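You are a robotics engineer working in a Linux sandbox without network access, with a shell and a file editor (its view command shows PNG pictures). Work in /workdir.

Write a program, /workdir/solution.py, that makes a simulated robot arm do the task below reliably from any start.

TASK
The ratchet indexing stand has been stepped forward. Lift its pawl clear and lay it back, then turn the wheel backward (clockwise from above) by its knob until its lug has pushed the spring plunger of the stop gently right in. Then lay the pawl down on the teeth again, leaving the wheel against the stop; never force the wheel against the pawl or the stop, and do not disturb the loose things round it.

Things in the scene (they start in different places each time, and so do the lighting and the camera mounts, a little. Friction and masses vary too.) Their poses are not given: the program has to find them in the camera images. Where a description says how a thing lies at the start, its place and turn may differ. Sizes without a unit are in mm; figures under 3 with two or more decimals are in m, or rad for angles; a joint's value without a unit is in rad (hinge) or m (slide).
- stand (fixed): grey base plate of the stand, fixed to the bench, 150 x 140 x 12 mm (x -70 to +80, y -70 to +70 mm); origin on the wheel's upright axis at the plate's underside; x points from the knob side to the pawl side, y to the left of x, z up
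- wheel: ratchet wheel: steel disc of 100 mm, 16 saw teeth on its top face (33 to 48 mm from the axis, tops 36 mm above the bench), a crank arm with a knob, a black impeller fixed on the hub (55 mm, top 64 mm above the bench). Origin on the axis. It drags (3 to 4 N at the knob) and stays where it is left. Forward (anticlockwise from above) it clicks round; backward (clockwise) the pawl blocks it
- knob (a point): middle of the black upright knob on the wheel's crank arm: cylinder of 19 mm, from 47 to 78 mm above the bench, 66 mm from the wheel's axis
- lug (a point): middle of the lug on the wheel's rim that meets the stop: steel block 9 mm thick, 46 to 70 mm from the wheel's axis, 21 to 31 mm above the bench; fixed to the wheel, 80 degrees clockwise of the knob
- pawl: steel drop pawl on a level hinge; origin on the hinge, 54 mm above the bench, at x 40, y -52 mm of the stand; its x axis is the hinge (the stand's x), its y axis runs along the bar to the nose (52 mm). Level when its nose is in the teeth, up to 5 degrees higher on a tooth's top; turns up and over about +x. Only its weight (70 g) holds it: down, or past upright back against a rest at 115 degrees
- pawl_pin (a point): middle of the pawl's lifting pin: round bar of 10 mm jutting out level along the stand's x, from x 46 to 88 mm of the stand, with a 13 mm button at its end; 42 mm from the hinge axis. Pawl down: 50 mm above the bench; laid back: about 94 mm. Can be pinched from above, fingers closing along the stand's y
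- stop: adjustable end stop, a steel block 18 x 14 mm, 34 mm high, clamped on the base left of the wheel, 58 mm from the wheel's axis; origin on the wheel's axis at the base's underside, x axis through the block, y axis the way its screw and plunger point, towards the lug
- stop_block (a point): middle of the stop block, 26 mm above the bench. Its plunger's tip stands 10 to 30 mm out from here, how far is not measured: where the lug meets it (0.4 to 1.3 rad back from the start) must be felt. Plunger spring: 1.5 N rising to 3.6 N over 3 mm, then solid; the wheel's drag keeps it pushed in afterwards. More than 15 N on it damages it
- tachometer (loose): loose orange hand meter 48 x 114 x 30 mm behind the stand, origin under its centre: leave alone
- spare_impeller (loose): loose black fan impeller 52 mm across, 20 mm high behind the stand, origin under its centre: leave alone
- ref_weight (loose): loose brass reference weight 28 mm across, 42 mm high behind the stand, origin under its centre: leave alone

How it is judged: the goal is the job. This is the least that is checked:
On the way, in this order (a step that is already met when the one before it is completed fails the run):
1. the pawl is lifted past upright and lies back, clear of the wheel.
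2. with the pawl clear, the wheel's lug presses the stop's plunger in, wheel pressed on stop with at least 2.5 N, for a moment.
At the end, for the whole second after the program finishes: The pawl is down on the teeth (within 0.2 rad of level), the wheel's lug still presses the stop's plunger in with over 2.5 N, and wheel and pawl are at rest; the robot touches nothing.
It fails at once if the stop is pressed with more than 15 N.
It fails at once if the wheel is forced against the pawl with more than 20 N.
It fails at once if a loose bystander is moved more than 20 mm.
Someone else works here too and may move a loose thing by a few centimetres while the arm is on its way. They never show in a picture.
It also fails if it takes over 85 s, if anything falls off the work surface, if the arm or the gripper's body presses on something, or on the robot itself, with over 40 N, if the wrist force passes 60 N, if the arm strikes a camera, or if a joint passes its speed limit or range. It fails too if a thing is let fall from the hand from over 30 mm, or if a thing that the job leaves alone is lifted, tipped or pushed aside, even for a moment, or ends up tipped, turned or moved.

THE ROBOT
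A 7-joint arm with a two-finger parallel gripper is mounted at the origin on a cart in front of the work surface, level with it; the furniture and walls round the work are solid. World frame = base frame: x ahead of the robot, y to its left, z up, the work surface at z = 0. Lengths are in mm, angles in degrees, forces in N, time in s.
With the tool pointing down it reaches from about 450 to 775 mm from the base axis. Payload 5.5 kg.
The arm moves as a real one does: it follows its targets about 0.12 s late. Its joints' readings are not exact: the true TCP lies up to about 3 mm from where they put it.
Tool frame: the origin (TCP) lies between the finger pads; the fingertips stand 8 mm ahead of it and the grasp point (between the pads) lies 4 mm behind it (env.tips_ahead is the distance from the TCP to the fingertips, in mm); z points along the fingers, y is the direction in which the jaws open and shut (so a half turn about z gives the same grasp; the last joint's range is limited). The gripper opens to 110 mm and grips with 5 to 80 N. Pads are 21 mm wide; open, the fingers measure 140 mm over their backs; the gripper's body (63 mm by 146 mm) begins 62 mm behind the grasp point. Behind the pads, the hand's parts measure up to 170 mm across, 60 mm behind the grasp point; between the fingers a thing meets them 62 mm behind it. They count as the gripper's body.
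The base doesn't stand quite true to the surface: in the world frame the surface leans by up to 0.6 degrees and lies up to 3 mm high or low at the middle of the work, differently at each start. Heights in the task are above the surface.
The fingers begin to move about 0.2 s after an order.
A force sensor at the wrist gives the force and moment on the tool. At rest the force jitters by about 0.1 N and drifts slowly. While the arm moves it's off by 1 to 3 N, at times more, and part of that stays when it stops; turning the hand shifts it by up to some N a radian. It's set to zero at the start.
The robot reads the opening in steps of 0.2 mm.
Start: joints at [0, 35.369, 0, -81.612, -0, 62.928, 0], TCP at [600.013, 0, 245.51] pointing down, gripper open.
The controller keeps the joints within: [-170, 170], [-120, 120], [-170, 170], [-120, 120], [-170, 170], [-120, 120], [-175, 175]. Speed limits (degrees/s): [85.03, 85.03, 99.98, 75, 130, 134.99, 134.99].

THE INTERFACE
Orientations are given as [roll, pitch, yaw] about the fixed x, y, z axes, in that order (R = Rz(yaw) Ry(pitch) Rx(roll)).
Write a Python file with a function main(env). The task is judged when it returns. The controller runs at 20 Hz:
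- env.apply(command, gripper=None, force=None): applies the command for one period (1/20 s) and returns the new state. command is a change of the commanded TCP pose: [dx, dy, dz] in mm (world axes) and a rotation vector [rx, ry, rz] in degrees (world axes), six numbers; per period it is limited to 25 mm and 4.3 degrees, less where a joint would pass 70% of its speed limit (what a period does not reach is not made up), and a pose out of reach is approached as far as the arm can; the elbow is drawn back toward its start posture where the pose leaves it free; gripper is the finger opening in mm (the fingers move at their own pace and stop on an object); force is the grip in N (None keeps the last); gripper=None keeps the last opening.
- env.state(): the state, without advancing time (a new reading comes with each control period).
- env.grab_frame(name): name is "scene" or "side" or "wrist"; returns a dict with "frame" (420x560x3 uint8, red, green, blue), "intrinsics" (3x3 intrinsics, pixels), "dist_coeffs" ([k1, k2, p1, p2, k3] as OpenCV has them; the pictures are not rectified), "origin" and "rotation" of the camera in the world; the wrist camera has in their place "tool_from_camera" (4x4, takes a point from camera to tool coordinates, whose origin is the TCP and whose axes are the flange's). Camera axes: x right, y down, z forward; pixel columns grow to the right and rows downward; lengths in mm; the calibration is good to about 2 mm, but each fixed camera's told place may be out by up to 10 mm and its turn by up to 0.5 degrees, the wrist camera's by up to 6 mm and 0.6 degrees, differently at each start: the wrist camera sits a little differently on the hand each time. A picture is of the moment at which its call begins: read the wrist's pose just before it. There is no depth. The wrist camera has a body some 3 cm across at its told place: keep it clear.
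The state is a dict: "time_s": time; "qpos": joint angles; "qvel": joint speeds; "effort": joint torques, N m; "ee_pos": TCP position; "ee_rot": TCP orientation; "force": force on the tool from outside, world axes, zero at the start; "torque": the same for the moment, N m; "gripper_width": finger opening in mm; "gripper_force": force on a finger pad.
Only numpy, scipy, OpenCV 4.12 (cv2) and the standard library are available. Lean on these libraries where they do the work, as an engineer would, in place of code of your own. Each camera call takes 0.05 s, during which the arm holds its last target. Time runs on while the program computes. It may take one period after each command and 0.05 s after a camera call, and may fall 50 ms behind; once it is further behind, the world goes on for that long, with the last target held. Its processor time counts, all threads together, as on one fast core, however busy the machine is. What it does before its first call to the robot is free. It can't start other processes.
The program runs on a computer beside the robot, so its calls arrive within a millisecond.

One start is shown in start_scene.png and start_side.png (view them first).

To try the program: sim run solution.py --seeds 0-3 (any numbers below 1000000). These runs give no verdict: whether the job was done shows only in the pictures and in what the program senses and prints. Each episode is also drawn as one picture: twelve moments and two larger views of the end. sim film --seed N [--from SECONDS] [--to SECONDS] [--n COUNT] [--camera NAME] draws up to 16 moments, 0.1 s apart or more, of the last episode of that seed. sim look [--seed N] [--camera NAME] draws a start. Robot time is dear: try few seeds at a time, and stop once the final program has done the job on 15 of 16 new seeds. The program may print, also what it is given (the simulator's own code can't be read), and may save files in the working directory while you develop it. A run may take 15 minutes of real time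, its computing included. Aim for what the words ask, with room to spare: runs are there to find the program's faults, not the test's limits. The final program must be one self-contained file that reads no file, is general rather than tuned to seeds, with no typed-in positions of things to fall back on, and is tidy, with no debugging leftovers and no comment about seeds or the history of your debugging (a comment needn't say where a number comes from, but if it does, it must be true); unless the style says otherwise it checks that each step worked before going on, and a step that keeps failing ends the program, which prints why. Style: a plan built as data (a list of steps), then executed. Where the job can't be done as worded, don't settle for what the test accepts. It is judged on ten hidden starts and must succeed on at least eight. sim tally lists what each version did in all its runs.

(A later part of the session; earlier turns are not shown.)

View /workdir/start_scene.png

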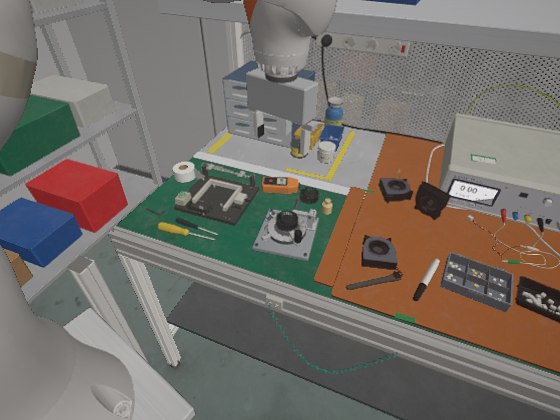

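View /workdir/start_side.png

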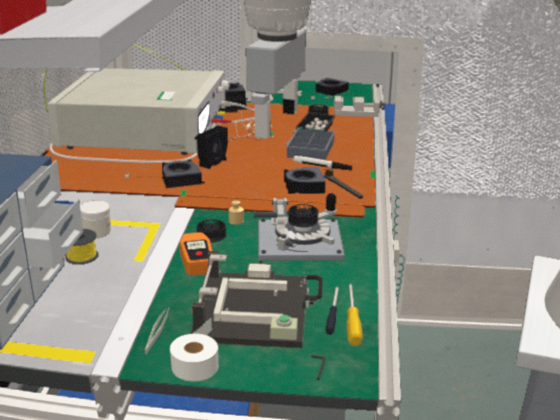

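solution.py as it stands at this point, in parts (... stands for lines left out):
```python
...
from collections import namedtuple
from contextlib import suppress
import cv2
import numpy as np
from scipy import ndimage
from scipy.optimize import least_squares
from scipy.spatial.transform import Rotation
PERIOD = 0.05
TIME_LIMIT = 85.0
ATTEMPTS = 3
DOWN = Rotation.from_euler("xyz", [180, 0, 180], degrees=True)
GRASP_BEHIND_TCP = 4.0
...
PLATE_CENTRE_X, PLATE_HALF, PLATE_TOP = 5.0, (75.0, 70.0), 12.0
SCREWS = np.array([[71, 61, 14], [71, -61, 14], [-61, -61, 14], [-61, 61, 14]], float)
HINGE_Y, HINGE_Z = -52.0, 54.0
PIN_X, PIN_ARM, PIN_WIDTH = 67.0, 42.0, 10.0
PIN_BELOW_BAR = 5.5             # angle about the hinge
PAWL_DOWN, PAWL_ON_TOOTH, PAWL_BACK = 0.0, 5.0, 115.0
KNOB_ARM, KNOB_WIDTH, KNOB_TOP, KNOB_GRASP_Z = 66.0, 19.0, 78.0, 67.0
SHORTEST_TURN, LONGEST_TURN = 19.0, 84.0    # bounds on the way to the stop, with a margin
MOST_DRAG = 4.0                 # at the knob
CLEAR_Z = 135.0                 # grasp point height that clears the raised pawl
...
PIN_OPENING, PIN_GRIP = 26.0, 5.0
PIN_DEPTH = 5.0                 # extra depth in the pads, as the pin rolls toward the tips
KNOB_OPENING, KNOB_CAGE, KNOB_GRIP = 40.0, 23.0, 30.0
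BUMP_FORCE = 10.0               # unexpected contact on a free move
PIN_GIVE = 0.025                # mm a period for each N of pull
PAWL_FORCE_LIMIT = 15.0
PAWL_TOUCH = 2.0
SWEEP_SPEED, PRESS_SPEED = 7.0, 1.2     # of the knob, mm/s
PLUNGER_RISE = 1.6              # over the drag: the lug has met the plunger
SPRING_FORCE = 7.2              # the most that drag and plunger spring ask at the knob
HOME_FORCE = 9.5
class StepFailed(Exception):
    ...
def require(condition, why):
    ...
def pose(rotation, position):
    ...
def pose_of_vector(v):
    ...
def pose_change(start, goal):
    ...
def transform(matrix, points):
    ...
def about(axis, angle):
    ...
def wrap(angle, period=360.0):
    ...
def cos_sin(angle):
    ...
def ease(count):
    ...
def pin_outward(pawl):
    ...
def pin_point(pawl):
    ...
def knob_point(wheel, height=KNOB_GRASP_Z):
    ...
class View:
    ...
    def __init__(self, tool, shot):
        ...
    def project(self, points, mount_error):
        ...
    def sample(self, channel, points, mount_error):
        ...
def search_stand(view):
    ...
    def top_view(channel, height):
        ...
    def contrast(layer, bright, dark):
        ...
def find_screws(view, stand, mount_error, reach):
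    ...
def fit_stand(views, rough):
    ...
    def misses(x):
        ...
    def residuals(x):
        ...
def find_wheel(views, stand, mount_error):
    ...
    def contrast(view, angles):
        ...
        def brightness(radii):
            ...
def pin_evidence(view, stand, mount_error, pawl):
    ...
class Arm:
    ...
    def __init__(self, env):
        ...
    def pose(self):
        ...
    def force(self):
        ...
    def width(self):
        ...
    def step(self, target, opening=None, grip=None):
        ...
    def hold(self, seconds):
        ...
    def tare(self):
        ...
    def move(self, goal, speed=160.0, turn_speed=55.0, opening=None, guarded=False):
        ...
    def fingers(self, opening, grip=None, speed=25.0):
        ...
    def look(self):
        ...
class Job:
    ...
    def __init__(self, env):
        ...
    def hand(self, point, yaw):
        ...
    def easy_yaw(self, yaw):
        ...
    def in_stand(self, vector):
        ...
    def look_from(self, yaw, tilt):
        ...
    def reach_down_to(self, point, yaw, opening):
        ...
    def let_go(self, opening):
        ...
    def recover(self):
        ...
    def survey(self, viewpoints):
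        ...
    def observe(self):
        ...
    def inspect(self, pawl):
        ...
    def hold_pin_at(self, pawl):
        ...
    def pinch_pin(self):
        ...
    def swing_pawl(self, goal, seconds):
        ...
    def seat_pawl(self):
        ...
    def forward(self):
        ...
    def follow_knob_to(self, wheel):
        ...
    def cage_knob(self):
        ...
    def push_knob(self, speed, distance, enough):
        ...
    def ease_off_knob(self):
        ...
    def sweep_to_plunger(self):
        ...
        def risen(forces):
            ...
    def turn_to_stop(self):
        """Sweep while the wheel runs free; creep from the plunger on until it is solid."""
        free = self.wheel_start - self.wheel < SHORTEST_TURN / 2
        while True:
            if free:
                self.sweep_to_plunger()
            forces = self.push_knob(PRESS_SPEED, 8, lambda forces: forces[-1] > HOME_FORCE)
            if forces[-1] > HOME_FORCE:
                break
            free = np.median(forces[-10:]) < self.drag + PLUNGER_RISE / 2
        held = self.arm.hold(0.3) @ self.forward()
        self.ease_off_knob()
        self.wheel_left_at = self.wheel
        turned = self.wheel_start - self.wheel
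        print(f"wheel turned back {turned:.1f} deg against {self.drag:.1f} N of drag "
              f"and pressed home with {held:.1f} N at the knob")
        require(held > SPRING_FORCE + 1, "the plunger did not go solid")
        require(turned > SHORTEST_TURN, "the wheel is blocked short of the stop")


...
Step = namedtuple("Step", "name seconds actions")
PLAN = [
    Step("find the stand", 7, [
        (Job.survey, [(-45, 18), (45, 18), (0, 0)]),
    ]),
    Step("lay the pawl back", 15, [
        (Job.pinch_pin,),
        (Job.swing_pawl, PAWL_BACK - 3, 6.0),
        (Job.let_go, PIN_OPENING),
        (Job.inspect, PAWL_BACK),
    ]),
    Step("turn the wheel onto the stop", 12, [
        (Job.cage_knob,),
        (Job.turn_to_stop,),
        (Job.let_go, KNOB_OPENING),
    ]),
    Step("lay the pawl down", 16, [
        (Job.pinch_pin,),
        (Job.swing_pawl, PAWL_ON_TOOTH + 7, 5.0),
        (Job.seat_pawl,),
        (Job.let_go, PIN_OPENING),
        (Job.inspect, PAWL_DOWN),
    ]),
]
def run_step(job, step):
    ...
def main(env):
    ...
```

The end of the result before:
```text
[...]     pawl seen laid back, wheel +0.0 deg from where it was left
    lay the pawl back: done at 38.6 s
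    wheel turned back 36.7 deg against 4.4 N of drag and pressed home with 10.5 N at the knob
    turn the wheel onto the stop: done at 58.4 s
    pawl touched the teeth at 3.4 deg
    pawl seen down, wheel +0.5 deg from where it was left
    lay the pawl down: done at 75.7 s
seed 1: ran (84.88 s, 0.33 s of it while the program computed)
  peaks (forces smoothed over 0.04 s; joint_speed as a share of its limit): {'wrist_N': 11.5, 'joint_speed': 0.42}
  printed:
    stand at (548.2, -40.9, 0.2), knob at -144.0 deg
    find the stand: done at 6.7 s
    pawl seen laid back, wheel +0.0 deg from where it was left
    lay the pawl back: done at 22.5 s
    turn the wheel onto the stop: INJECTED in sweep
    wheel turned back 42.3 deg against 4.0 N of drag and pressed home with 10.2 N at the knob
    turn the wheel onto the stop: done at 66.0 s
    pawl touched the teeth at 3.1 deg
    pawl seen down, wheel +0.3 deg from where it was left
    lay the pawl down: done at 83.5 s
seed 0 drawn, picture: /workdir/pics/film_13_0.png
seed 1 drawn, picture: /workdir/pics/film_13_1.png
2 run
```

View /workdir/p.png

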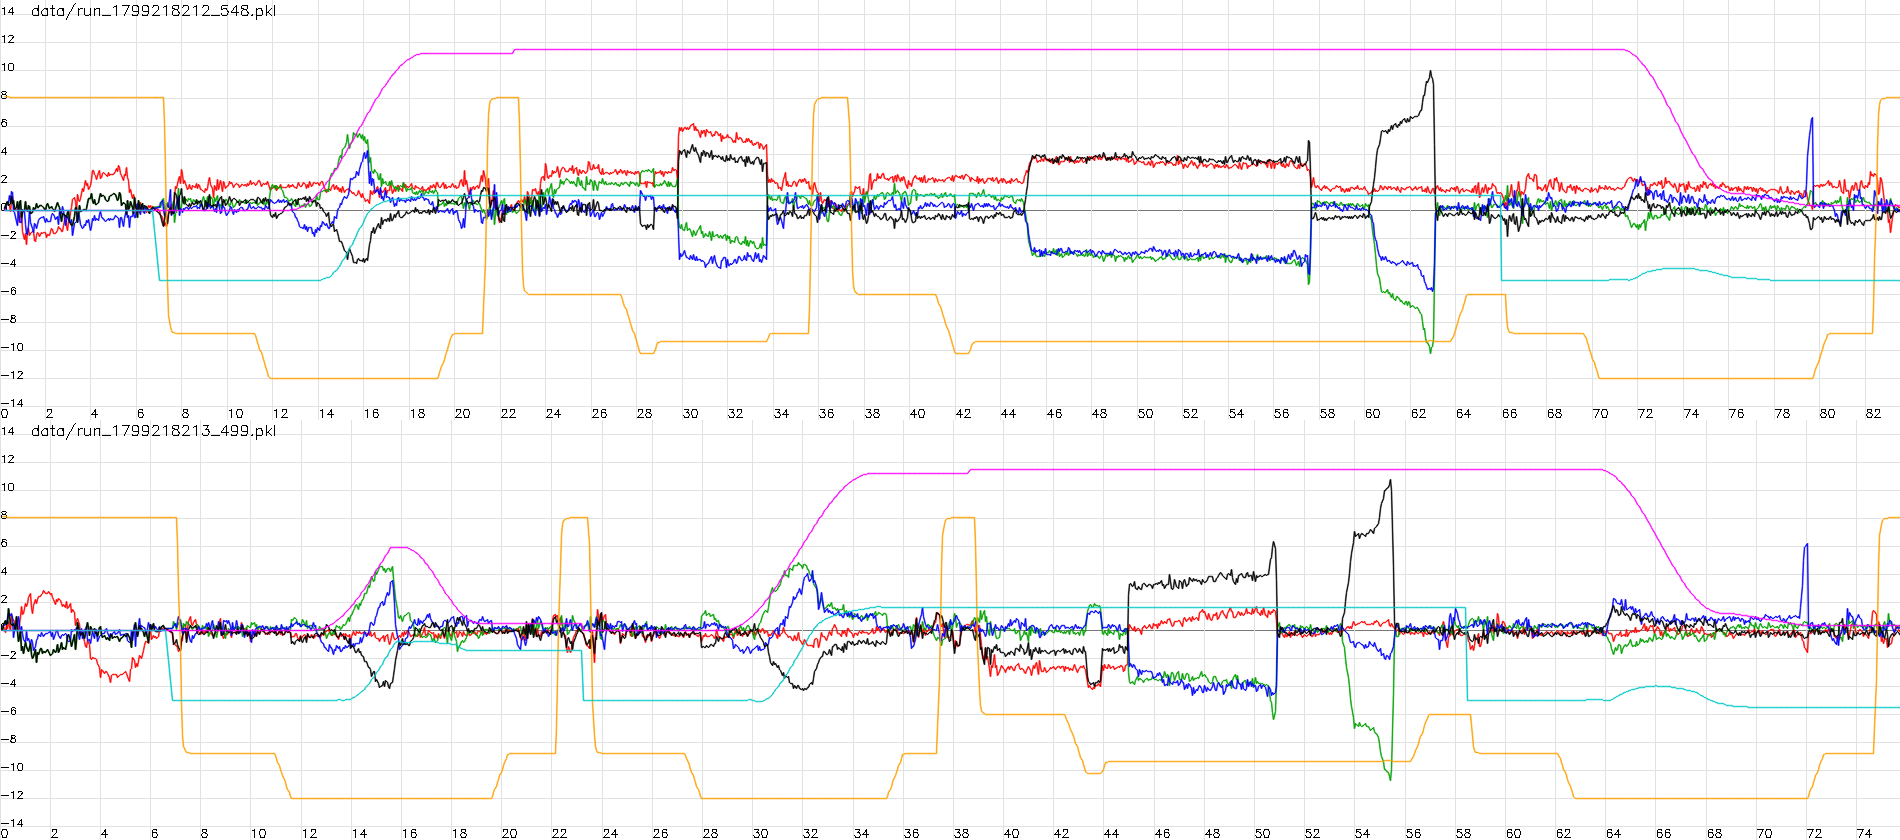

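```bash
cd /workdir; sed -i 's|self.drag + PLUNGER_RISE / 2|self.drag + 0.75 * PLUNGER_RISE|' solution.py; sed -n '1,50p;225,500p' solution.py; sim run solution.py --seeds 100-103
```

```text
"""Reset the ratchet indexing stand: pawl back, wheel onto its stop, pawl down.

The wrist camera finds the stand and the knob and checks the pawl; the force
sensor finds the stop and the teeth. The job is the list PLAN at the end.
Lengths are in mm, angles in degrees, forces in N and times in s.
"""
from collections import namedtuple
from contextlib import suppress

import cv2
import numpy as np
from scipy import ndimage
from scipy.optimize import least_squares
from scipy.spatial.transform import Rotation

PERIOD = 0.05
TIME_LIMIT = 85.0
ATTEMPTS = 3
DOWN = Rotation.from_euler("xyz", [180, 0, 180], degrees=True)
GRASP_BEHIND_TCP = 4.0

# The stand, in the stand frame.
PLATE_CENTRE_X, PLATE_HALF, PLATE_TOP = 5.0, (75.0, 70.0), 12.0
SCREWS = np.array([[71, 61, 14], [71, -61, 14], [-61, -61, 14], [-61, 61, 14]], float)
HINGE_Y, HINGE_Z = -52.0, 54.0
PIN_X, PIN_ARM, PIN_WIDTH = 67.0, 42.0, 10.0
PIN_BELOW_BAR = 5.5             # angle about the hinge
PAWL_DOWN, PAWL_ON_TOOTH, PAWL_BACK = 0.0, 5.0, 115.0
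KNOB_ARM, KNOB_WIDTH, KNOB_TOP, KNOB_GRASP_Z = 66.0, 19.0, 78.0, 67.0
SHORTEST_TURN, LONGEST_TURN = 19.0, 84.0    # bounds on the way to the stop, with a margin
MOST_DRAG = 4.0                 # at the knob
CLEAR_Z = 135.0                 # grasp point height that clears the raised pawl

# How things are handled.
PIN_OPENING, PIN_GRIP = 26.0, 5.0
PIN_DEPTH = 5.0                 # extra depth in the pads, as the pin rolls toward the tips
KNOB_OPENING, KNOB_CAGE, KNOB_GRIP = 40.0, 23.0, 30.0
BUMP_FORCE = 10.0               # unexpected contact on a free move
PIN_GIVE = 0.025                # mm a period for each N of pull
PAWL_FORCE_LIMIT = 15.0
PAWL_TOUCH = 2.0
SWEEP_SPEED, PRESS_SPEED = 7.0, 1.2     # of the knob, mm/s
PLUNGER_RISE = 1.6              # over the drag: the lug has met the plunger
SPRING_FORCE = 7.2              # the most that drag and plunger spring ask at the knob
HOME_FORCE = 9.5


class StepFailed(Exception):
    """A step did not have the effect it should."""

        eye = transform(np.linalg.inv(stand), view.told_camera[:3, 3])
        across = np.cross(tops - eye, [0, 0, 1])
        across /= np.linalg.norm(across, axis=2, keepdims=True)
        c, s = cos_sin(np.arange(0, 360, 20))
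        ring = np.c_[c, s, 0 * c]

        def brightness(radii):
            parts = [tops + r * ring for r in radii]
            parts += [tops + side * r * across - [0, 0, drop]
                      for r in radii for side in (-1, 1) for drop in range(4, 26, 4)]
            points = transform(stand, np.concatenate(parts, axis=1))
            return np.log(view.sample(view.value, points, mount_error) + 0.05).mean(axis=1)

        return brightness((10.5, 12)) - brightness((4, 7, 8.5))

    angles = np.arange(-180, 180, 3.0)
    best = angles[sum(contrast(view, angles) for view in views).argmax()]
    angles = best + np.arange(-4, 4, 0.2)
    scores = np.mean([contrast(view, angles) for view in views], axis=0)
    require(scores.max() > 0.25, "the knob is not to be seen")
    return angles[scores.argmax()]


def pin_evidence(view, stand, mount_error, pawl):
    """How clearly a dark grey bar shows where the pin would be at this pawl angle."""
    bare_plate = [[(65, y, PLATE_TOP) for y in range(20, 50, 3)]]
    plate_value = np.median(view.sample(view.value, transform(stand, bare_plate), mount_error))
    dark_grey = view.colourless * np.clip((0.9 - view.value / plate_value) / 0.2, 0, 1)
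    along = np.outer(np.arange(-12, 16, 2), [1, 0, 0])
    eye = transform(np.linalg.inv(stand), view.told_camera[:3, 3])
    across = np.cross(pin_point(pawl) - eye, [1, 0, 0])
    across /= np.linalg.norm(across)
    points = pin_point(pawl) + np.outer([-10, -2, 0, 2, 10], across)[:, None] + along
    rows = view.sample(dark_grey, transform(stand, points), mount_error).mean(axis=1)
    return rows[1:4].mean() - rows[[0, 4]].mean()


# --------------------------------------------------------------------- arm

class Arm:
    """Pose commands, the gripper and the force sensor."""

    def __init__(self, env):
        self.env = env
        self.state = env.state()
        self.start = self.target = self.pose()
        self.force_zero = np.zeros(3)

    def pose(self):
        return pose(about("xyz", self.state["ee_rot"]), self.state["ee_pos"])

    def force(self):
        return self.state["force"] - self.force_zero

    def width(self):
        return self.state["gripper_width"]

    def step(self, target, opening=None, grip=None):
        self.state = self.env.apply(pose_change(self.target, target), gripper=opening, force=grip)
        self.target = target

    def hold(self, seconds):
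        """Stand still, and return the mean force felt meanwhile."""
        forces = []
        for _ in range(round(seconds / PERIOD)):
            self.step(self.target)
            forces.append(self.force())
        return np.mean(forces, axis=0)

    def tare(self):
        self.force_zero = self.force_zero + self.hold(0.2)

    def move(self, goal, speed=160.0, turn_speed=55.0, opening=None, guarded=False):
        """Go straight to a pose and come to rest; a guarded move stops at any contact."""
        start, change = self.target, pose_change(self.target, goal)
        seconds = max(np.linalg.norm(change[:3]) / speed,
                      np.linalg.norm(change[3:]) / turn_speed, 0.3)
        force_before = self.force()
        for fraction in ease(int(seconds * np.pi / 2 / PERIOD)):
            target = pose_of_vector(fraction * change)
            target[:3, :3] = target[:3, :3] @ start[:3, :3]
            target[:3, 3] += start[:3, 3]
            self.step(target, opening)
            if guarded and np.linalg.norm(self.force() - force_before) > BUMP_FORCE:
                self.move(start)
                raise StepFailed("the hand bumped into something")
        self.hold(0.4)
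        self.target = self.pose()   # the controller drops whatever it could not reach

    def fingers(self, opening, grip=None, speed=25.0):
        """Move the fingers gently, wait until they stand still, and return their opening."""
        count = int(abs(opening - self.width()) / speed / PERIOD)
        for width in np.linspace(self.width(), opening, count + 2)[1:]:
            self.step(self.target, width, grip)
        self.hold(0.4)
        return self.width()

    def look(self):
        self.state = self.env.state()
        return View(self.pose(), self.env.grab_frame("wrist"))


# --------------------------------------------------------------------- job

class Job:
    """The skills that the plan is made of, and what is known about the stand."""

    def __init__(self, env):
        self.arm = Arm(env)
        self.stand = None               # world pose
        self.mount_error = None         # the wrist camera's true pose relative to its told one
        self.pawl = PAWL_DOWN
        self.pin_offset = np.zeros(3)   # of the grasp point from the pin
        self.pinching = False
        self.wheel = None               # direction of the knob in the stand frame
        self.wheel_start = None
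        self.wheel_left_at = None
        self.knob_yaw = None            # of the hand, relative to the wheel
        self.drag = MOST_DRAG

    def hand(self, point, yaw):
        """Tool pose, pointing down, with its grasp point and yaw given in the stand frame."""
        return self.stand @ pose(about("z", yaw) * DOWN, point - np.array([0, 0, GRASP_BEHIND_TCP]))

    def easy_yaw(self, yaw):
        """This yaw or the half turn from it, whichever twists the wrist less."""
        stand_yaw = np.degrees(np.arctan2(self.stand[1, 0], self.stand[0, 0]))
        return wrap(yaw + stand_yaw, 180) - stand_yaw

    def in_stand(self, vector):
        return self.stand[:3, :3].T @ vector

    def look_from(self, yaw, tilt):
        """A view of the whole stand, from a pose swung about the wheel."""
        swing = pose(about("z", yaw) * about("y", tilt), self.stand[:3, 3] + [0, 0, 40])
        self.arm.move(swing @ pose(DOWN, [-20, 0, 115]), opening=110)
        return self.arm.look()

    def reach_down_to(self, point, yaw, opening):
        self.arm.move(self.hand(np.r_[point[:2], CLEAR_Z], yaw), opening=opening)
        require(abs(self.arm.width() - opening) < 3, "the fingers do not open as ordered")
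        goal = self.hand(point, yaw)
        self.arm.move(goal, speed=70, guarded=True)
        require(np.linalg.norm(pose_change(self.arm.pose(), goal)) < 1.5,
                "the arm did not get to the stand")
        self.arm.tare()

    def let_go(self, opening):
        """Open the fingers slowly and draw the hand straight up."""
        self.arm.fingers(opening)
        self.pinching = False
        goal = self.arm.target.copy()
        goal[2, 3] = max(goal[2, 3], self.stand[2, 3] + CLEAR_Z)
        self.arm.move(goal, speed=120)

    def recover(self):
        """After a failure: put down whatever is held, draw back, and see how things lie."""
        if self.wheel is None:
            self.arm.move(self.arm.start)
            return
        if self.pinching:
            for _ in range(10):
                with suppress(StepFailed):
                    self.hold_pin_at(self.pawl)
            with suppress(StepFailed):
                self.swing_pawl(PAWL_BACK - 3 if self.pawl > 90 else PAWL_ON_TOOTH, 3.0)
        self.let_go(max(self.arm.width(), PIN_OPENING))
        with suppress(StepFailed):
            self.observe()

    # Finding things.

    def survey(self, viewpoints):
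        views = [self.arm.look()]
        rough = search_stand(views[0])
        self.stand = pose_of_vector(rough)
        views += [self.look_from(yaw, tilt) for yaw, tilt in viewpoints]
        self.stand, self.mount_error = fit_stand(views, rough)
        self.wheel = find_wheel(views[1:], self.stand, self.mount_error)
        self.wheel_start = self.wheel_left_at = self.wheel
        x, y, z = self.stand[:3, 3]
        print(f"stand at ({x:.1f}, {y:.1f}, {z:.1f}), knob at {self.wheel:.1f} deg")

    def observe(self):
        """Read from a picture how the pawl lies and where the wheel stands."""
        view = self.look_from(0, 0)
        evidence, pawl = max((pin_evidence(view, self.stand, self.mount_error, angle), angle)
                             for angle in (PAWL_DOWN, PAWL_BACK))
        require(evidence > 0.3, "the pawl is seen neither down nor laid back")
        self.pawl = pawl
        self.wheel += wrap(find_wheel([view], self.stand, self.mount_error) - self.wheel)

    def inspect(self, pawl):
        """Check that the pawl lies as it should and that the wheel is where it was left."""
        self.observe()
        shift = self.wheel - self.wheel_left_at
        print(f"pawl seen {'down' if self.pawl == PAWL_DOWN else 'laid back'}, "
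              f"wheel {shift:+.1f} deg from where it was left")
        require(self.pawl == pawl, "the pawl does not lie as it should")
        require(abs(shift) < 2, "the wheel has moved")

    # The pawl.

    def hold_pin_at(self, pawl):
        """Carry the pinched pin for one period, giving way to any pull along the pawl.

        The pin rolls up and down the pads as the pawl turns but cannot shift across them,
        so the hand gives way mostly in height. Returns the force in the stand frame.
        """
        self.pawl = pawl
        self.arm.step(self.hand(pin_point(pawl) + self.pin_offset, self.easy_yaw(0)))
        force, outward = self.in_stand(self.arm.force()), pin_outward(pawl)
        give = np.array([0, 0.05 * outward[1], max(outward[2], 0)])
        self.pin_offset += PIN_GIVE * (force @ outward) * give / (give @ outward)
        require(np.linalg.norm(force) < PAWL_FORCE_LIMIT, "the pawl does not swing freely")
        require(abs(self.arm.width() - PIN_WIDTH) < 2.5, "the pin is not between the fingers")
        return force

    def pinch_pin(self):
        self.pin_offset[2] = -PIN_DEPTH
        self.reach_down_to(pin_point(self.pawl) + self.pin_offset, self.easy_yaw(0), PIN_OPENING)
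        self.arm.fingers(PIN_WIDTH - 5, PIN_GRIP)
        for _ in range(10):
            self.hold_pin_at(self.pawl)
        self.pinching = True

    def swing_pawl(self, goal, seconds):
        start = self.pawl
        for fraction in ease(int(seconds / PERIOD)):
            self.hold_pin_at(start + fraction * (goal - start))
        for _ in range(6):
            self.hold_pin_at(goal)

    def seat_pawl(self):
        """Lower slowly until the nose is felt to touch the teeth."""
        lifts = []
        for pawl in np.arange(self.pawl, PAWL_DOWN - 10, -3 * PERIOD):
            lifts.append(self.hold_pin_at(pawl)[2])
            if len(lifts) > 10 and lifts[-1] > np.median(lifts) + PAWL_TOUCH:
                print(f"pawl touched the teeth at {pawl:.1f} deg")
                return
        raise StepFailed("the pawl was not felt to touch the teeth")

    # The wheel.

    def forward(self):
        """The way the knob goes when the wheel turns forward, in world axes."""
        c, s = cos_sin(self.wheel)
        return self.stand[:3, :3] @ [-s, c, 0]

    def follow_knob_to(self, wheel):
        self.wheel = wheel
        self.arm.step(self.hand(knob_point(wheel), wheel + self.knob_yaw))

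    def cage_knob(self):
        """Stand a pad either side of the knob, with play, so that it is pushed, not wrenched."""
        midway = self.wheel_start - LONGEST_TURN / 2
        self.knob_yaw = self.easy_yaw(midway) - midway
        self.reach_down_to(knob_point(self.wheel), self.wheel + self.knob_yaw, KNOB_OPENING)
        width = self.arm.fingers(KNOB_WIDTH - 5, PIN_GRIP)
        require(abs(width - KNOB_WIDTH) < 2.5, "the knob is not between the fingers")
        self.arm.fingers(KNOB_CAGE)
        self.arm.step(self.arm.target, KNOB_CAGE, KNOB_GRIP)
        self.arm.tare()

    def push_knob(self, speed, distance, enough):
        """Turn backward until enough(resistances so far) holds; return those resistances."""
        forces = []
        for _ in range(int(distance / speed / PERIOD)):
            require(self.wheel > self.wheel_start - LONGEST_TURN, "the stop was not met")
            self.follow_knob_to(self.wheel - np.degrees(speed * PERIOD / KNOB_ARM))
            forces.append(self.arm.force() @ self.forward())
            if enough(forces):
                break
        return forces

seed 100: ran (61.62 s, 0.27 s of it while the program computed)
  peaks (forces smoothed over 0.04 s; joint_speed as a share of its limit): {'wrist_N': 11.06, 'joint_speed': 0.4}
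  printed:
    stand at (521.7, -47.0, -0.3), knob at -143.8 deg
    find the stand: done at 6.7 s
    pawl seen laid back, wheel -0.2 deg from where it was left
    lay the pawl back: done at 22.3 s
    wheel turned back 37.7 deg against 4.2 N of drag and pressed home with 10.2 N at the knob
    turn the wheel onto the stop: done at 42.9 s
    pawl touched the teeth at 3.1 deg
    pawl seen down, wheel +0.3 deg from where it was left
    lay the pawl down: done at 60.3 s
seed 101: ran (63.06 s, 0.26 s of it while the program computed)
  peaks (forces smoothed over 0.04 s; joint_speed as a share of its limit): {'wrist_N': 11.31, 'joint_speed': 0.4}
  printed:
    stand at (526.0, -43.5, -2.5), knob at -143.0 deg
    find the stand: done at 6.7 s
    pawl seen laid back, wheel -0.2 deg from where it was left
    lay the pawl back: done at 22.3 s
    wheel turned back 43.9 deg against 3.9 N of drag and pressed home with 10.2 N at the knob
    turn the wheel onto the stop: done at 44.2 s
    pawl touched the teeth at 2.5 deg
    pawl seen down, wheel +0.7 deg from where it was left
    lay the pawl down: done at 61.7 s
seed 102: ran (67.38 s, 0.28 s of it while the program computed)
  peaks (forces smoothed over 0.04 s; joint_speed as a share of its limit): {'wrist_N': 10.94, 'joint_speed': 0.41}
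  printed:
    stand at (549.3, -62.5, -1.9), knob at -142.8 deg
    find the stand: done at 6.7 s
    pawl seen laid back, wheel -0.2 deg from where it was left
    lay the pawl back: done at 22.3 s
    wheel turned back 64.6 deg against 4.2 N of drag and pressed home with 10.5 N at the knob
    turn the wheel onto the stop: done at 48.0 s
    pawl touched the teeth at 1.6 deg
    pawl seen down, wheel +0.6 deg from where it was left
    lay the pawl down: done at 66.0 s
seed 103: ran (65.28 s, 0.28 s of it while the program computed)
  peaks (forces smoothed over 0.04 s; joint_speed as a share of its limit): {'wrist_N': 11.05, 'joint_speed': 0.4}
  printed:
    stand at (513.2, -23.8, -2.6), knob at -144.0 deg
    find the stand: done at 6.7 s
    pawl seen laid back, wheel -0.2 deg from where it was left
    lay the pawl back: done at 22.3 s
    wheel turned back 59.0 deg against 4.5 N of drag and pressed home with 10.9 N at the knob
    turn the wheel onto the stop: done at 46.5 s
    pawl touched the teeth at 3.0 deg
    pawl seen down, wheel +0.6 deg from where it was left
    lay the pawl down: done at 63.9 s
seed 100 drawn, picture: /workdir/pics/film_17_100.png
seed 101 drawn, picture: /workdir/pics/film_17_101.png
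seed 102 drawn, picture: /workdir/pics/film_17_102.png
seed 103 drawn, picture: /workdir/pics/film_17_103.png
4 run
```

View /workdir/pics/film_17_102.png

```bash
cd /workdir; sim run solution.py --seeds 104-109 | grep -v "done at [0-4]"
```

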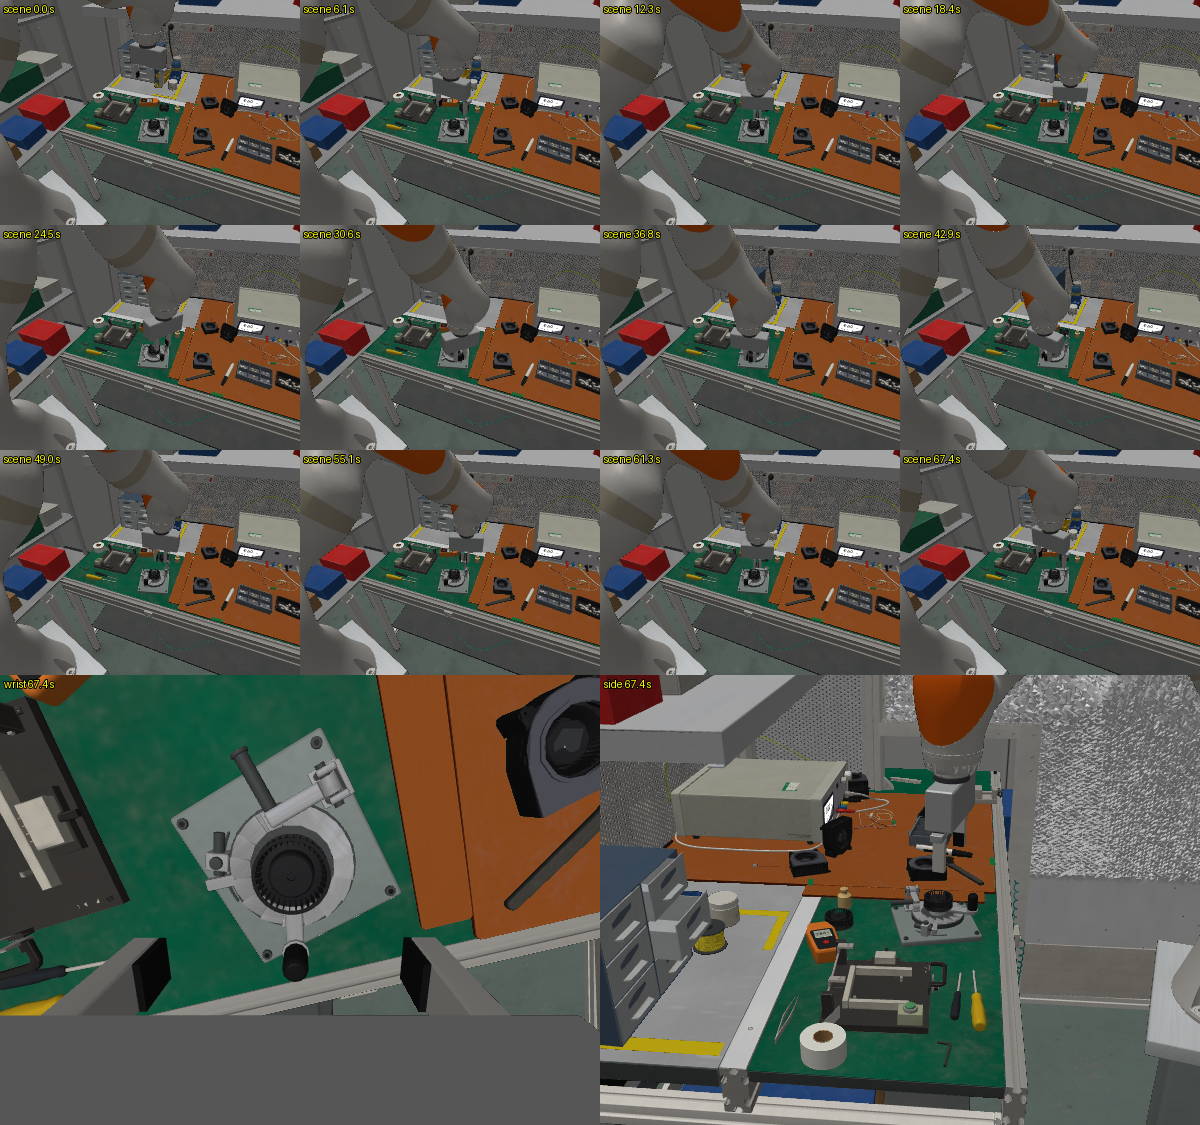

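```text
seed 104: ran (65.35 s, 0.3 s of it while the program computed)
  peaks (forces smoothed over 0.04 s; joint_speed as a share of its limit): {'wrist_N': 10.97, 'joint_speed': 0.4}
  printed:
    stand at (521.3, -29.1, -0.5), knob at -143.2 deg
    find the stand: done at 6.7 s
    pawl seen laid back, wheel +0.0 deg from where it was left
    wheel turned back 57.8 deg against 4.2 N of drag and pressed home with 10.7 N at the knob
    pawl touched the teeth at 3.4 deg
    pawl seen down, wheel +0.2 deg from where it was left
    lay the pawl down: done at 64.0 s
seed 105: ran (65.08 s, 0.28 s of it while the program computed)
  peaks (forces smoothed over 0.04 s; joint_speed as a share of its limit): {'wrist_N': 10.29, 'joint_speed': 0.41}
  printed:
    stand at (515.6, -25.7, 2.9), knob at -143.6 deg
    find the stand: done at 6.7 s
    pawl seen laid back, wheel -0.2 deg from where it was left
    wheel turned back 58.0 deg against 4.3 N of drag and pressed home with 10.3 N at the knob
    pawl touched the teeth at 3.7 deg
    pawl seen down, wheel +0.4 deg from where it was left
    lay the pawl down: done at 63.7 s
seed 106: ran (65.58 s, 0.28 s of it while the program computed)
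  peaks (forces smoothed over 0.04 s; joint_speed as a share of its limit): {'wrist_N': 10.48, 'joint_speed': 0.4}
  printed:
    stand at (561.8, -16.8, 0.1), knob at -144.0 deg
    find the stand: done at 6.7 s
    pawl seen laid back, wheel -0.2 deg from where it was left
    wheel turned back 62.4 deg against 4.3 N of drag and pressed home with 10.4 N at the knob
    pawl touched the teeth at 3.9 deg
    pawl seen down, wheel +0.4 deg from where it was left
    lay the pawl down: done at 64.2 s
seed 107: ran (66.9 s, 0.3 s of it while the program computed)
  peaks (forces smoothed over 0.04 s; joint_speed as a share of its limit): {'wrist_N': 10.99, 'joint_speed': 0.41}
  printed:
    stand at (528.4, -39.5, -0.2), knob at -143.2 deg
    find the stand: done at 6.7 s
    pawl seen laid back, wheel -0.2 deg from where it was left
    wheel turned back 63.0 deg against 4.4 N of drag and pressed home with 10.6 N at the knob
    pawl touched the teeth at 2.7 deg
    pawl seen down, wheel +0.6 deg from where it was left
    lay the pawl down: done at 65.5 s
seed 108: ran (62.71 s, 0.16 s of it while the program computed)
  peaks (forces smoothed over 0.04 s; joint_speed as a share of its limit): {'wrist_N': 10.47, 'joint_speed': 0.4}
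  printed:
    stand at (531.7, -32.3, 1.8), knob at -143.6 deg
    find the stand: done at 6.6 s
    pawl seen laid back, wheel +0.0 deg from where it was left
    wheel turned back 48.5 deg against 4.5 N of drag and pressed home with 10.3 N at the knob
    pawl touched the teeth at 4.9 deg
    pawl seen down, wheel +0.3 deg from where it was left
    lay the pawl down: done at 61.4 s
seed 109: ran (67.48 s, 0.38 s of it while the program computed)
  peaks (forces smoothed over 0.04 s; joint_speed as a share of its limit): {'wrist_N': 9.99, 'joint_speed': 0.42}
  printed:
    stand at (585.7, -0.8, 2.7), knob at -143.0 deg
    find the stand: done at 6.7 s
    pawl seen laid back, wheel -0.2 deg from where it was left
    wheel turned back 65.3 deg against 4.1 N of drag and pressed home with 9.7 N at the knob
    pawl touched the teeth at 0.6 deg
    pawl seen down, wheel +0.1 deg from where it was left
    lay the pawl down: done at 66.1 s
seed 104 drawn, picture: /workdir/pics/film_23_104.png
seed 105 drawn, picture: /workdir/pics/film_23_105.png
seed 106 drawn, picture: /workdir/pics/film_23_106.png
seed 107 drawn, picture: /workdir/pics/film_23_107.png
seed 108 drawn, picture: /workdir/pics/film_23_108.png
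seed 109 drawn, picture: /workdir/pics/film_23_109.png
6 run
```

```bash
cd /workdir; sim run solution.py --seeds 110-115 | grep -v "done at [0-4]"; sim tally solution.py; python3 -c "
import cv2,numpy as np,glob
I=[cv2.imread(glob.glob(f'pics/film_*_{i}.png')[0])[700:1020,110:470] for i in range(100,116)]
cv2.imwrite('m.png',np.vstack([np.hstack(I[i:i+4]) for i in range(0,16,4)]))"
```

View /workdir/m.png

```text
seed 110: ran (68.37 s, 0.27 s of it while the program computed)
  peaks (forces smoothed over 0.04 s; joint_speed as a share of its limit): {'wrist_N': 10.37, 'joint_speed': 0.4}
  printed:
    stand at (531.5, -28.4, 0.6), knob at -143.2 deg
    find the stand: done at 6.7 s
    pawl seen laid back, wheel -0.2 deg from where it was left
    wheel turned back 68.3 deg against 4.1 N of drag and pressed home with 10.3 N at the knob
    pawl touched the teeth at 0.3 deg
    pawl seen down, wheel +0.3 deg from where it was left
    lay the pawl down: done at 67.0 s
seed 111: ran (63.61 s, 0.16 s of it while the program computed)
  peaks (forces smoothed over 0.04 s; joint_speed as a share of its limit): {'wrist_N': 10.82, 'joint_speed': 0.4}
  printed:
    stand at (493.8, -59.1, 2.9), knob at -143.6 deg
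    find the stand: done at 6.7 s
    pawl seen laid back, wheel +0.0 deg from where it was left
    wheel turned back 55.0 deg against 4.4 N of drag and pressed home with 10.4 N at the knob
    pawl touched the teeth at 6.3 deg
    pawl seen down, wheel +0.6 deg from where it was left
    lay the pawl down: done at 62.3 s
seed 112: ran (63.82 s, 0.17 s of it while the program computed)
  peaks (forces smoothed over 0.04 s; joint_speed as a share of its limit): {'wrist_N': 10.82, 'joint_speed': 0.4}
  printed:
    stand at (530.9, -26.8, -2.6), knob at -143.8 deg
    find the stand: done at 6.7 s
    pawl seen laid back, wheel -0.2 deg from where it was left
    wheel turned back 53.1 deg against 4.3 N of drag and pressed home with 10.1 N at the knob
    pawl touched the teeth at 4.8 deg
    pawl seen down, wheel +0.7 deg from where it was left
    lay the pawl down: done at 62.5 s
seed 113: ran (62.96 s, 0.16 s of it while the program computed)
  peaks (forces smoothed over 0.04 s; joint_speed as a share of its limit): {'wrist_N': 11.5, 'joint_speed': 0.41}
  printed:
    stand at (541.5, -23.9, 2.2), knob at -143.2 deg
    find the stand: done at 6.6 s
    pawl seen laid back, wheel -0.2 deg from where it was left
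    wheel turned back 48.3 deg against 4.4 N of drag and pressed home with 10.9 N at the knob
    pawl touched the teeth at 5.5 deg
    pawl seen down, wheel +0.3 deg from where it was left
    lay the pawl down: done at 61.6 s
seed 114: ran (63.88 s, 0.17 s of it while the program computed)
  peaks (forces smoothed over 0.04 s; joint_speed as a share of its limit): {'wrist_N': 10.4, 'joint_speed': 0.4}
  printed:
    stand at (513.5, -33.0, -2.2), knob at -143.2 deg
    find the stand: done at 6.7 s
    pawl seen laid back, wheel -0.2 deg from where it was left
    wheel turned back 55.9 deg against 4.5 N of drag and pressed home with 10.3 N at the knob
    pawl touched the teeth at 3.7 deg
    pawl seen down, wheel +0.3 deg from where it was left
    lay the pawl down: done at 62.5 s
seed 115: ran (62.58 s, 0.18 s of it while the program computed)
  peaks (forces smoothed over 0.04 s; joint_speed as a share of its limit): {'wrist_N': 11.93, 'joint_speed': 0.39}
  printed:
    stand at (507.1, -59.0, -0.6), knob at -144.0 deg
    find the stand: done at 6.7 s
    pawl seen laid back, wheel -0.4 deg from where it was left
    wheel turned back 39.9 deg against 3.8 N of drag and pressed home with 10.4 N at the knob
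    pawl touched the teeth at 2.7 deg
    pawl seen down, wheel +0.5 deg from where it was left
    lay the pawl down: done at 61.2 s
seed 110 drawn, picture: /workdir/pics/film_29_110.png
seed 111 drawn, picture: /workdir/pics/film_29_111.png
seed 112 drawn, picture: /workdir/pics/film_29_112.png
seed 113 drawn, picture: /workdir/pics/film_29_113.png
seed 114 drawn, picture: /workdir/pics/film_29_114.png
seed 115 drawn, picture: /workdir/pics/film_29_115.png
6 run
version 1, probe.py: 2 runs, on seeds 0-1; peak wrist force 0 N, highest fall 0 mm, largest shift of a thing to be left alone 0 mm
version 2, probe.py: 2 runs, on seeds 0-1; peak wrist force 1 N, highest fall 0 mm, largest shift of a thing to be left alone 0 mm
version 3, dev.py: 2 runs, on seeds 0-1; peak wrist force 16 N, highest fall 0 mm, largest shift of a thing to be left alone 0 mm
version 4, dev.py: 2 runs, on seeds 0-1; peak wrist force 12 N, highest fall 0 mm, largest shift of a thing to be left alone 0 mm
version 5, dev.py: 3 runs, on seeds 2-4; peak wrist force 11 N, highest fall 0 mm, largest shift of a thing to be left alone 0 mm
version 6, dev.py: 2 runs, on seeds 0-1; peak wrist force 12 N, highest fall 0 mm, largest shift of a thing to be left alone 0 mm
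version 7, solution.py as it stands: 16 runs, on seeds 100-115; peak wrist force 12 N, highest fall 0 mm, largest shift of a thing to be left alone 0 mm
```

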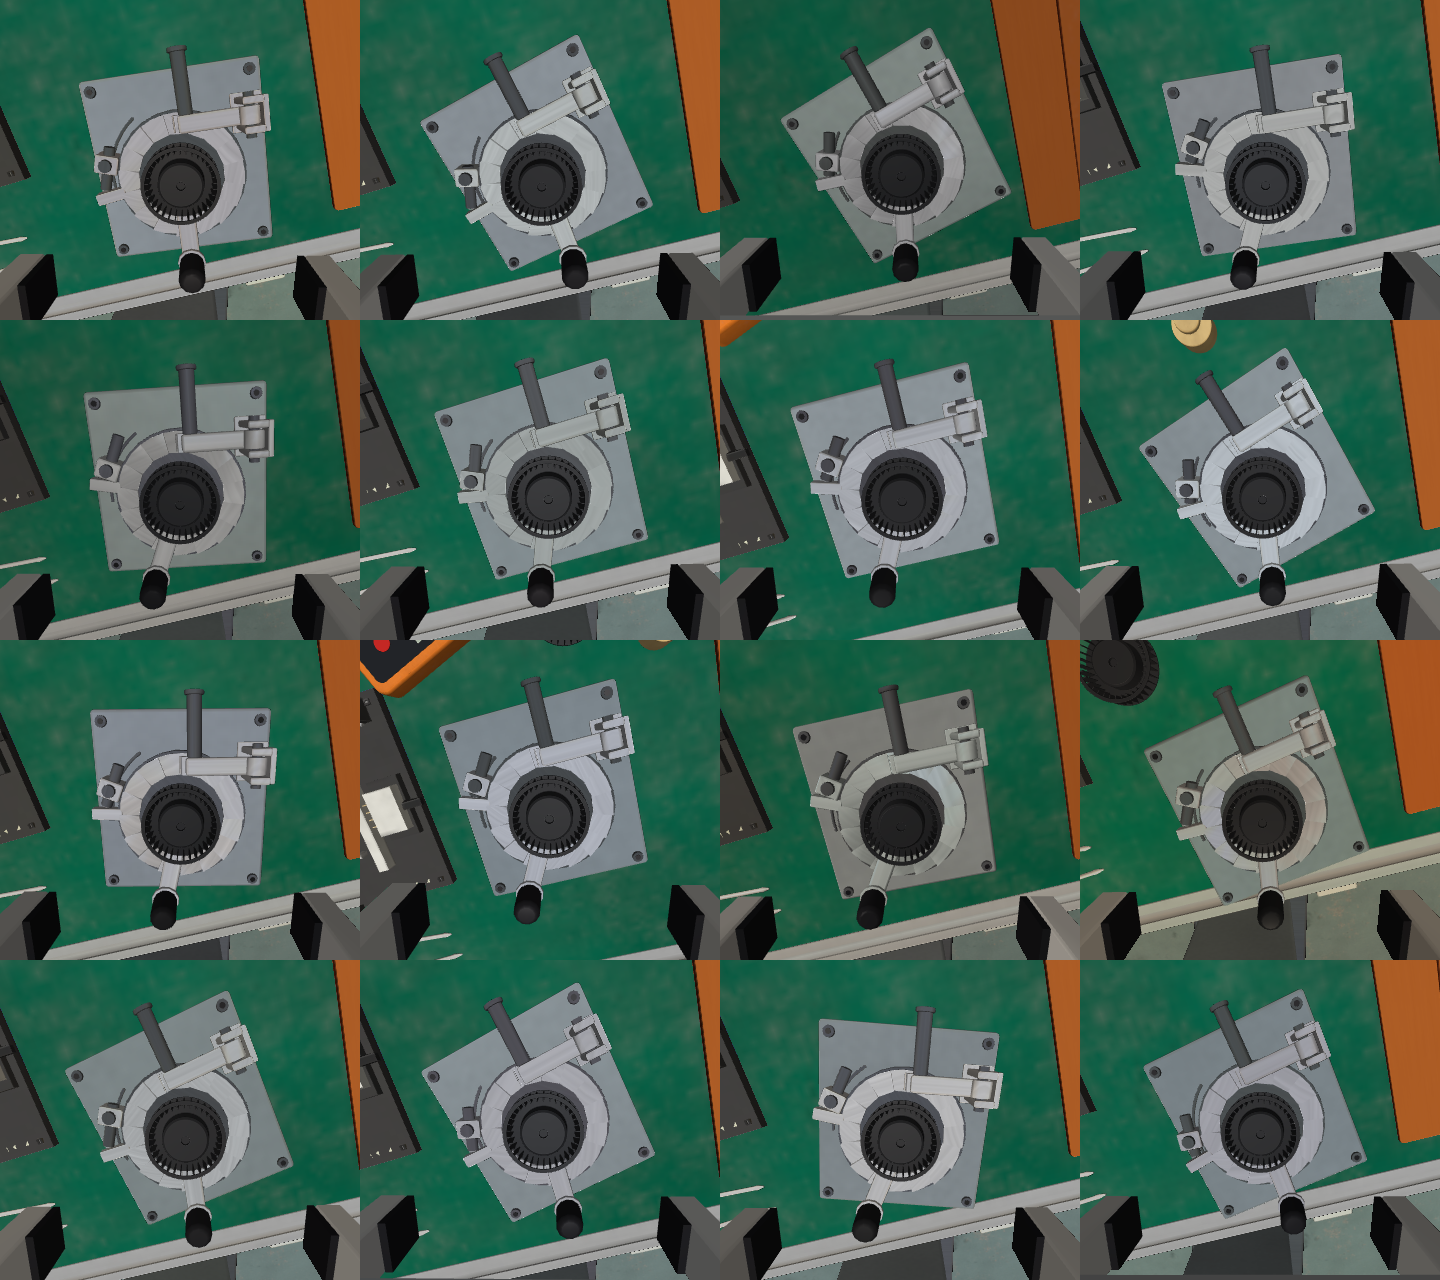

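```bash
cd /workdir; rm -rf dev.py probe.py vis.py t1.py an.py an2.py plot.py wrap*.txt m*.png p.png q.png z.png data __pycache__; ls
```

```text
pics
solution.py
start_scene.png
start_side.png
```

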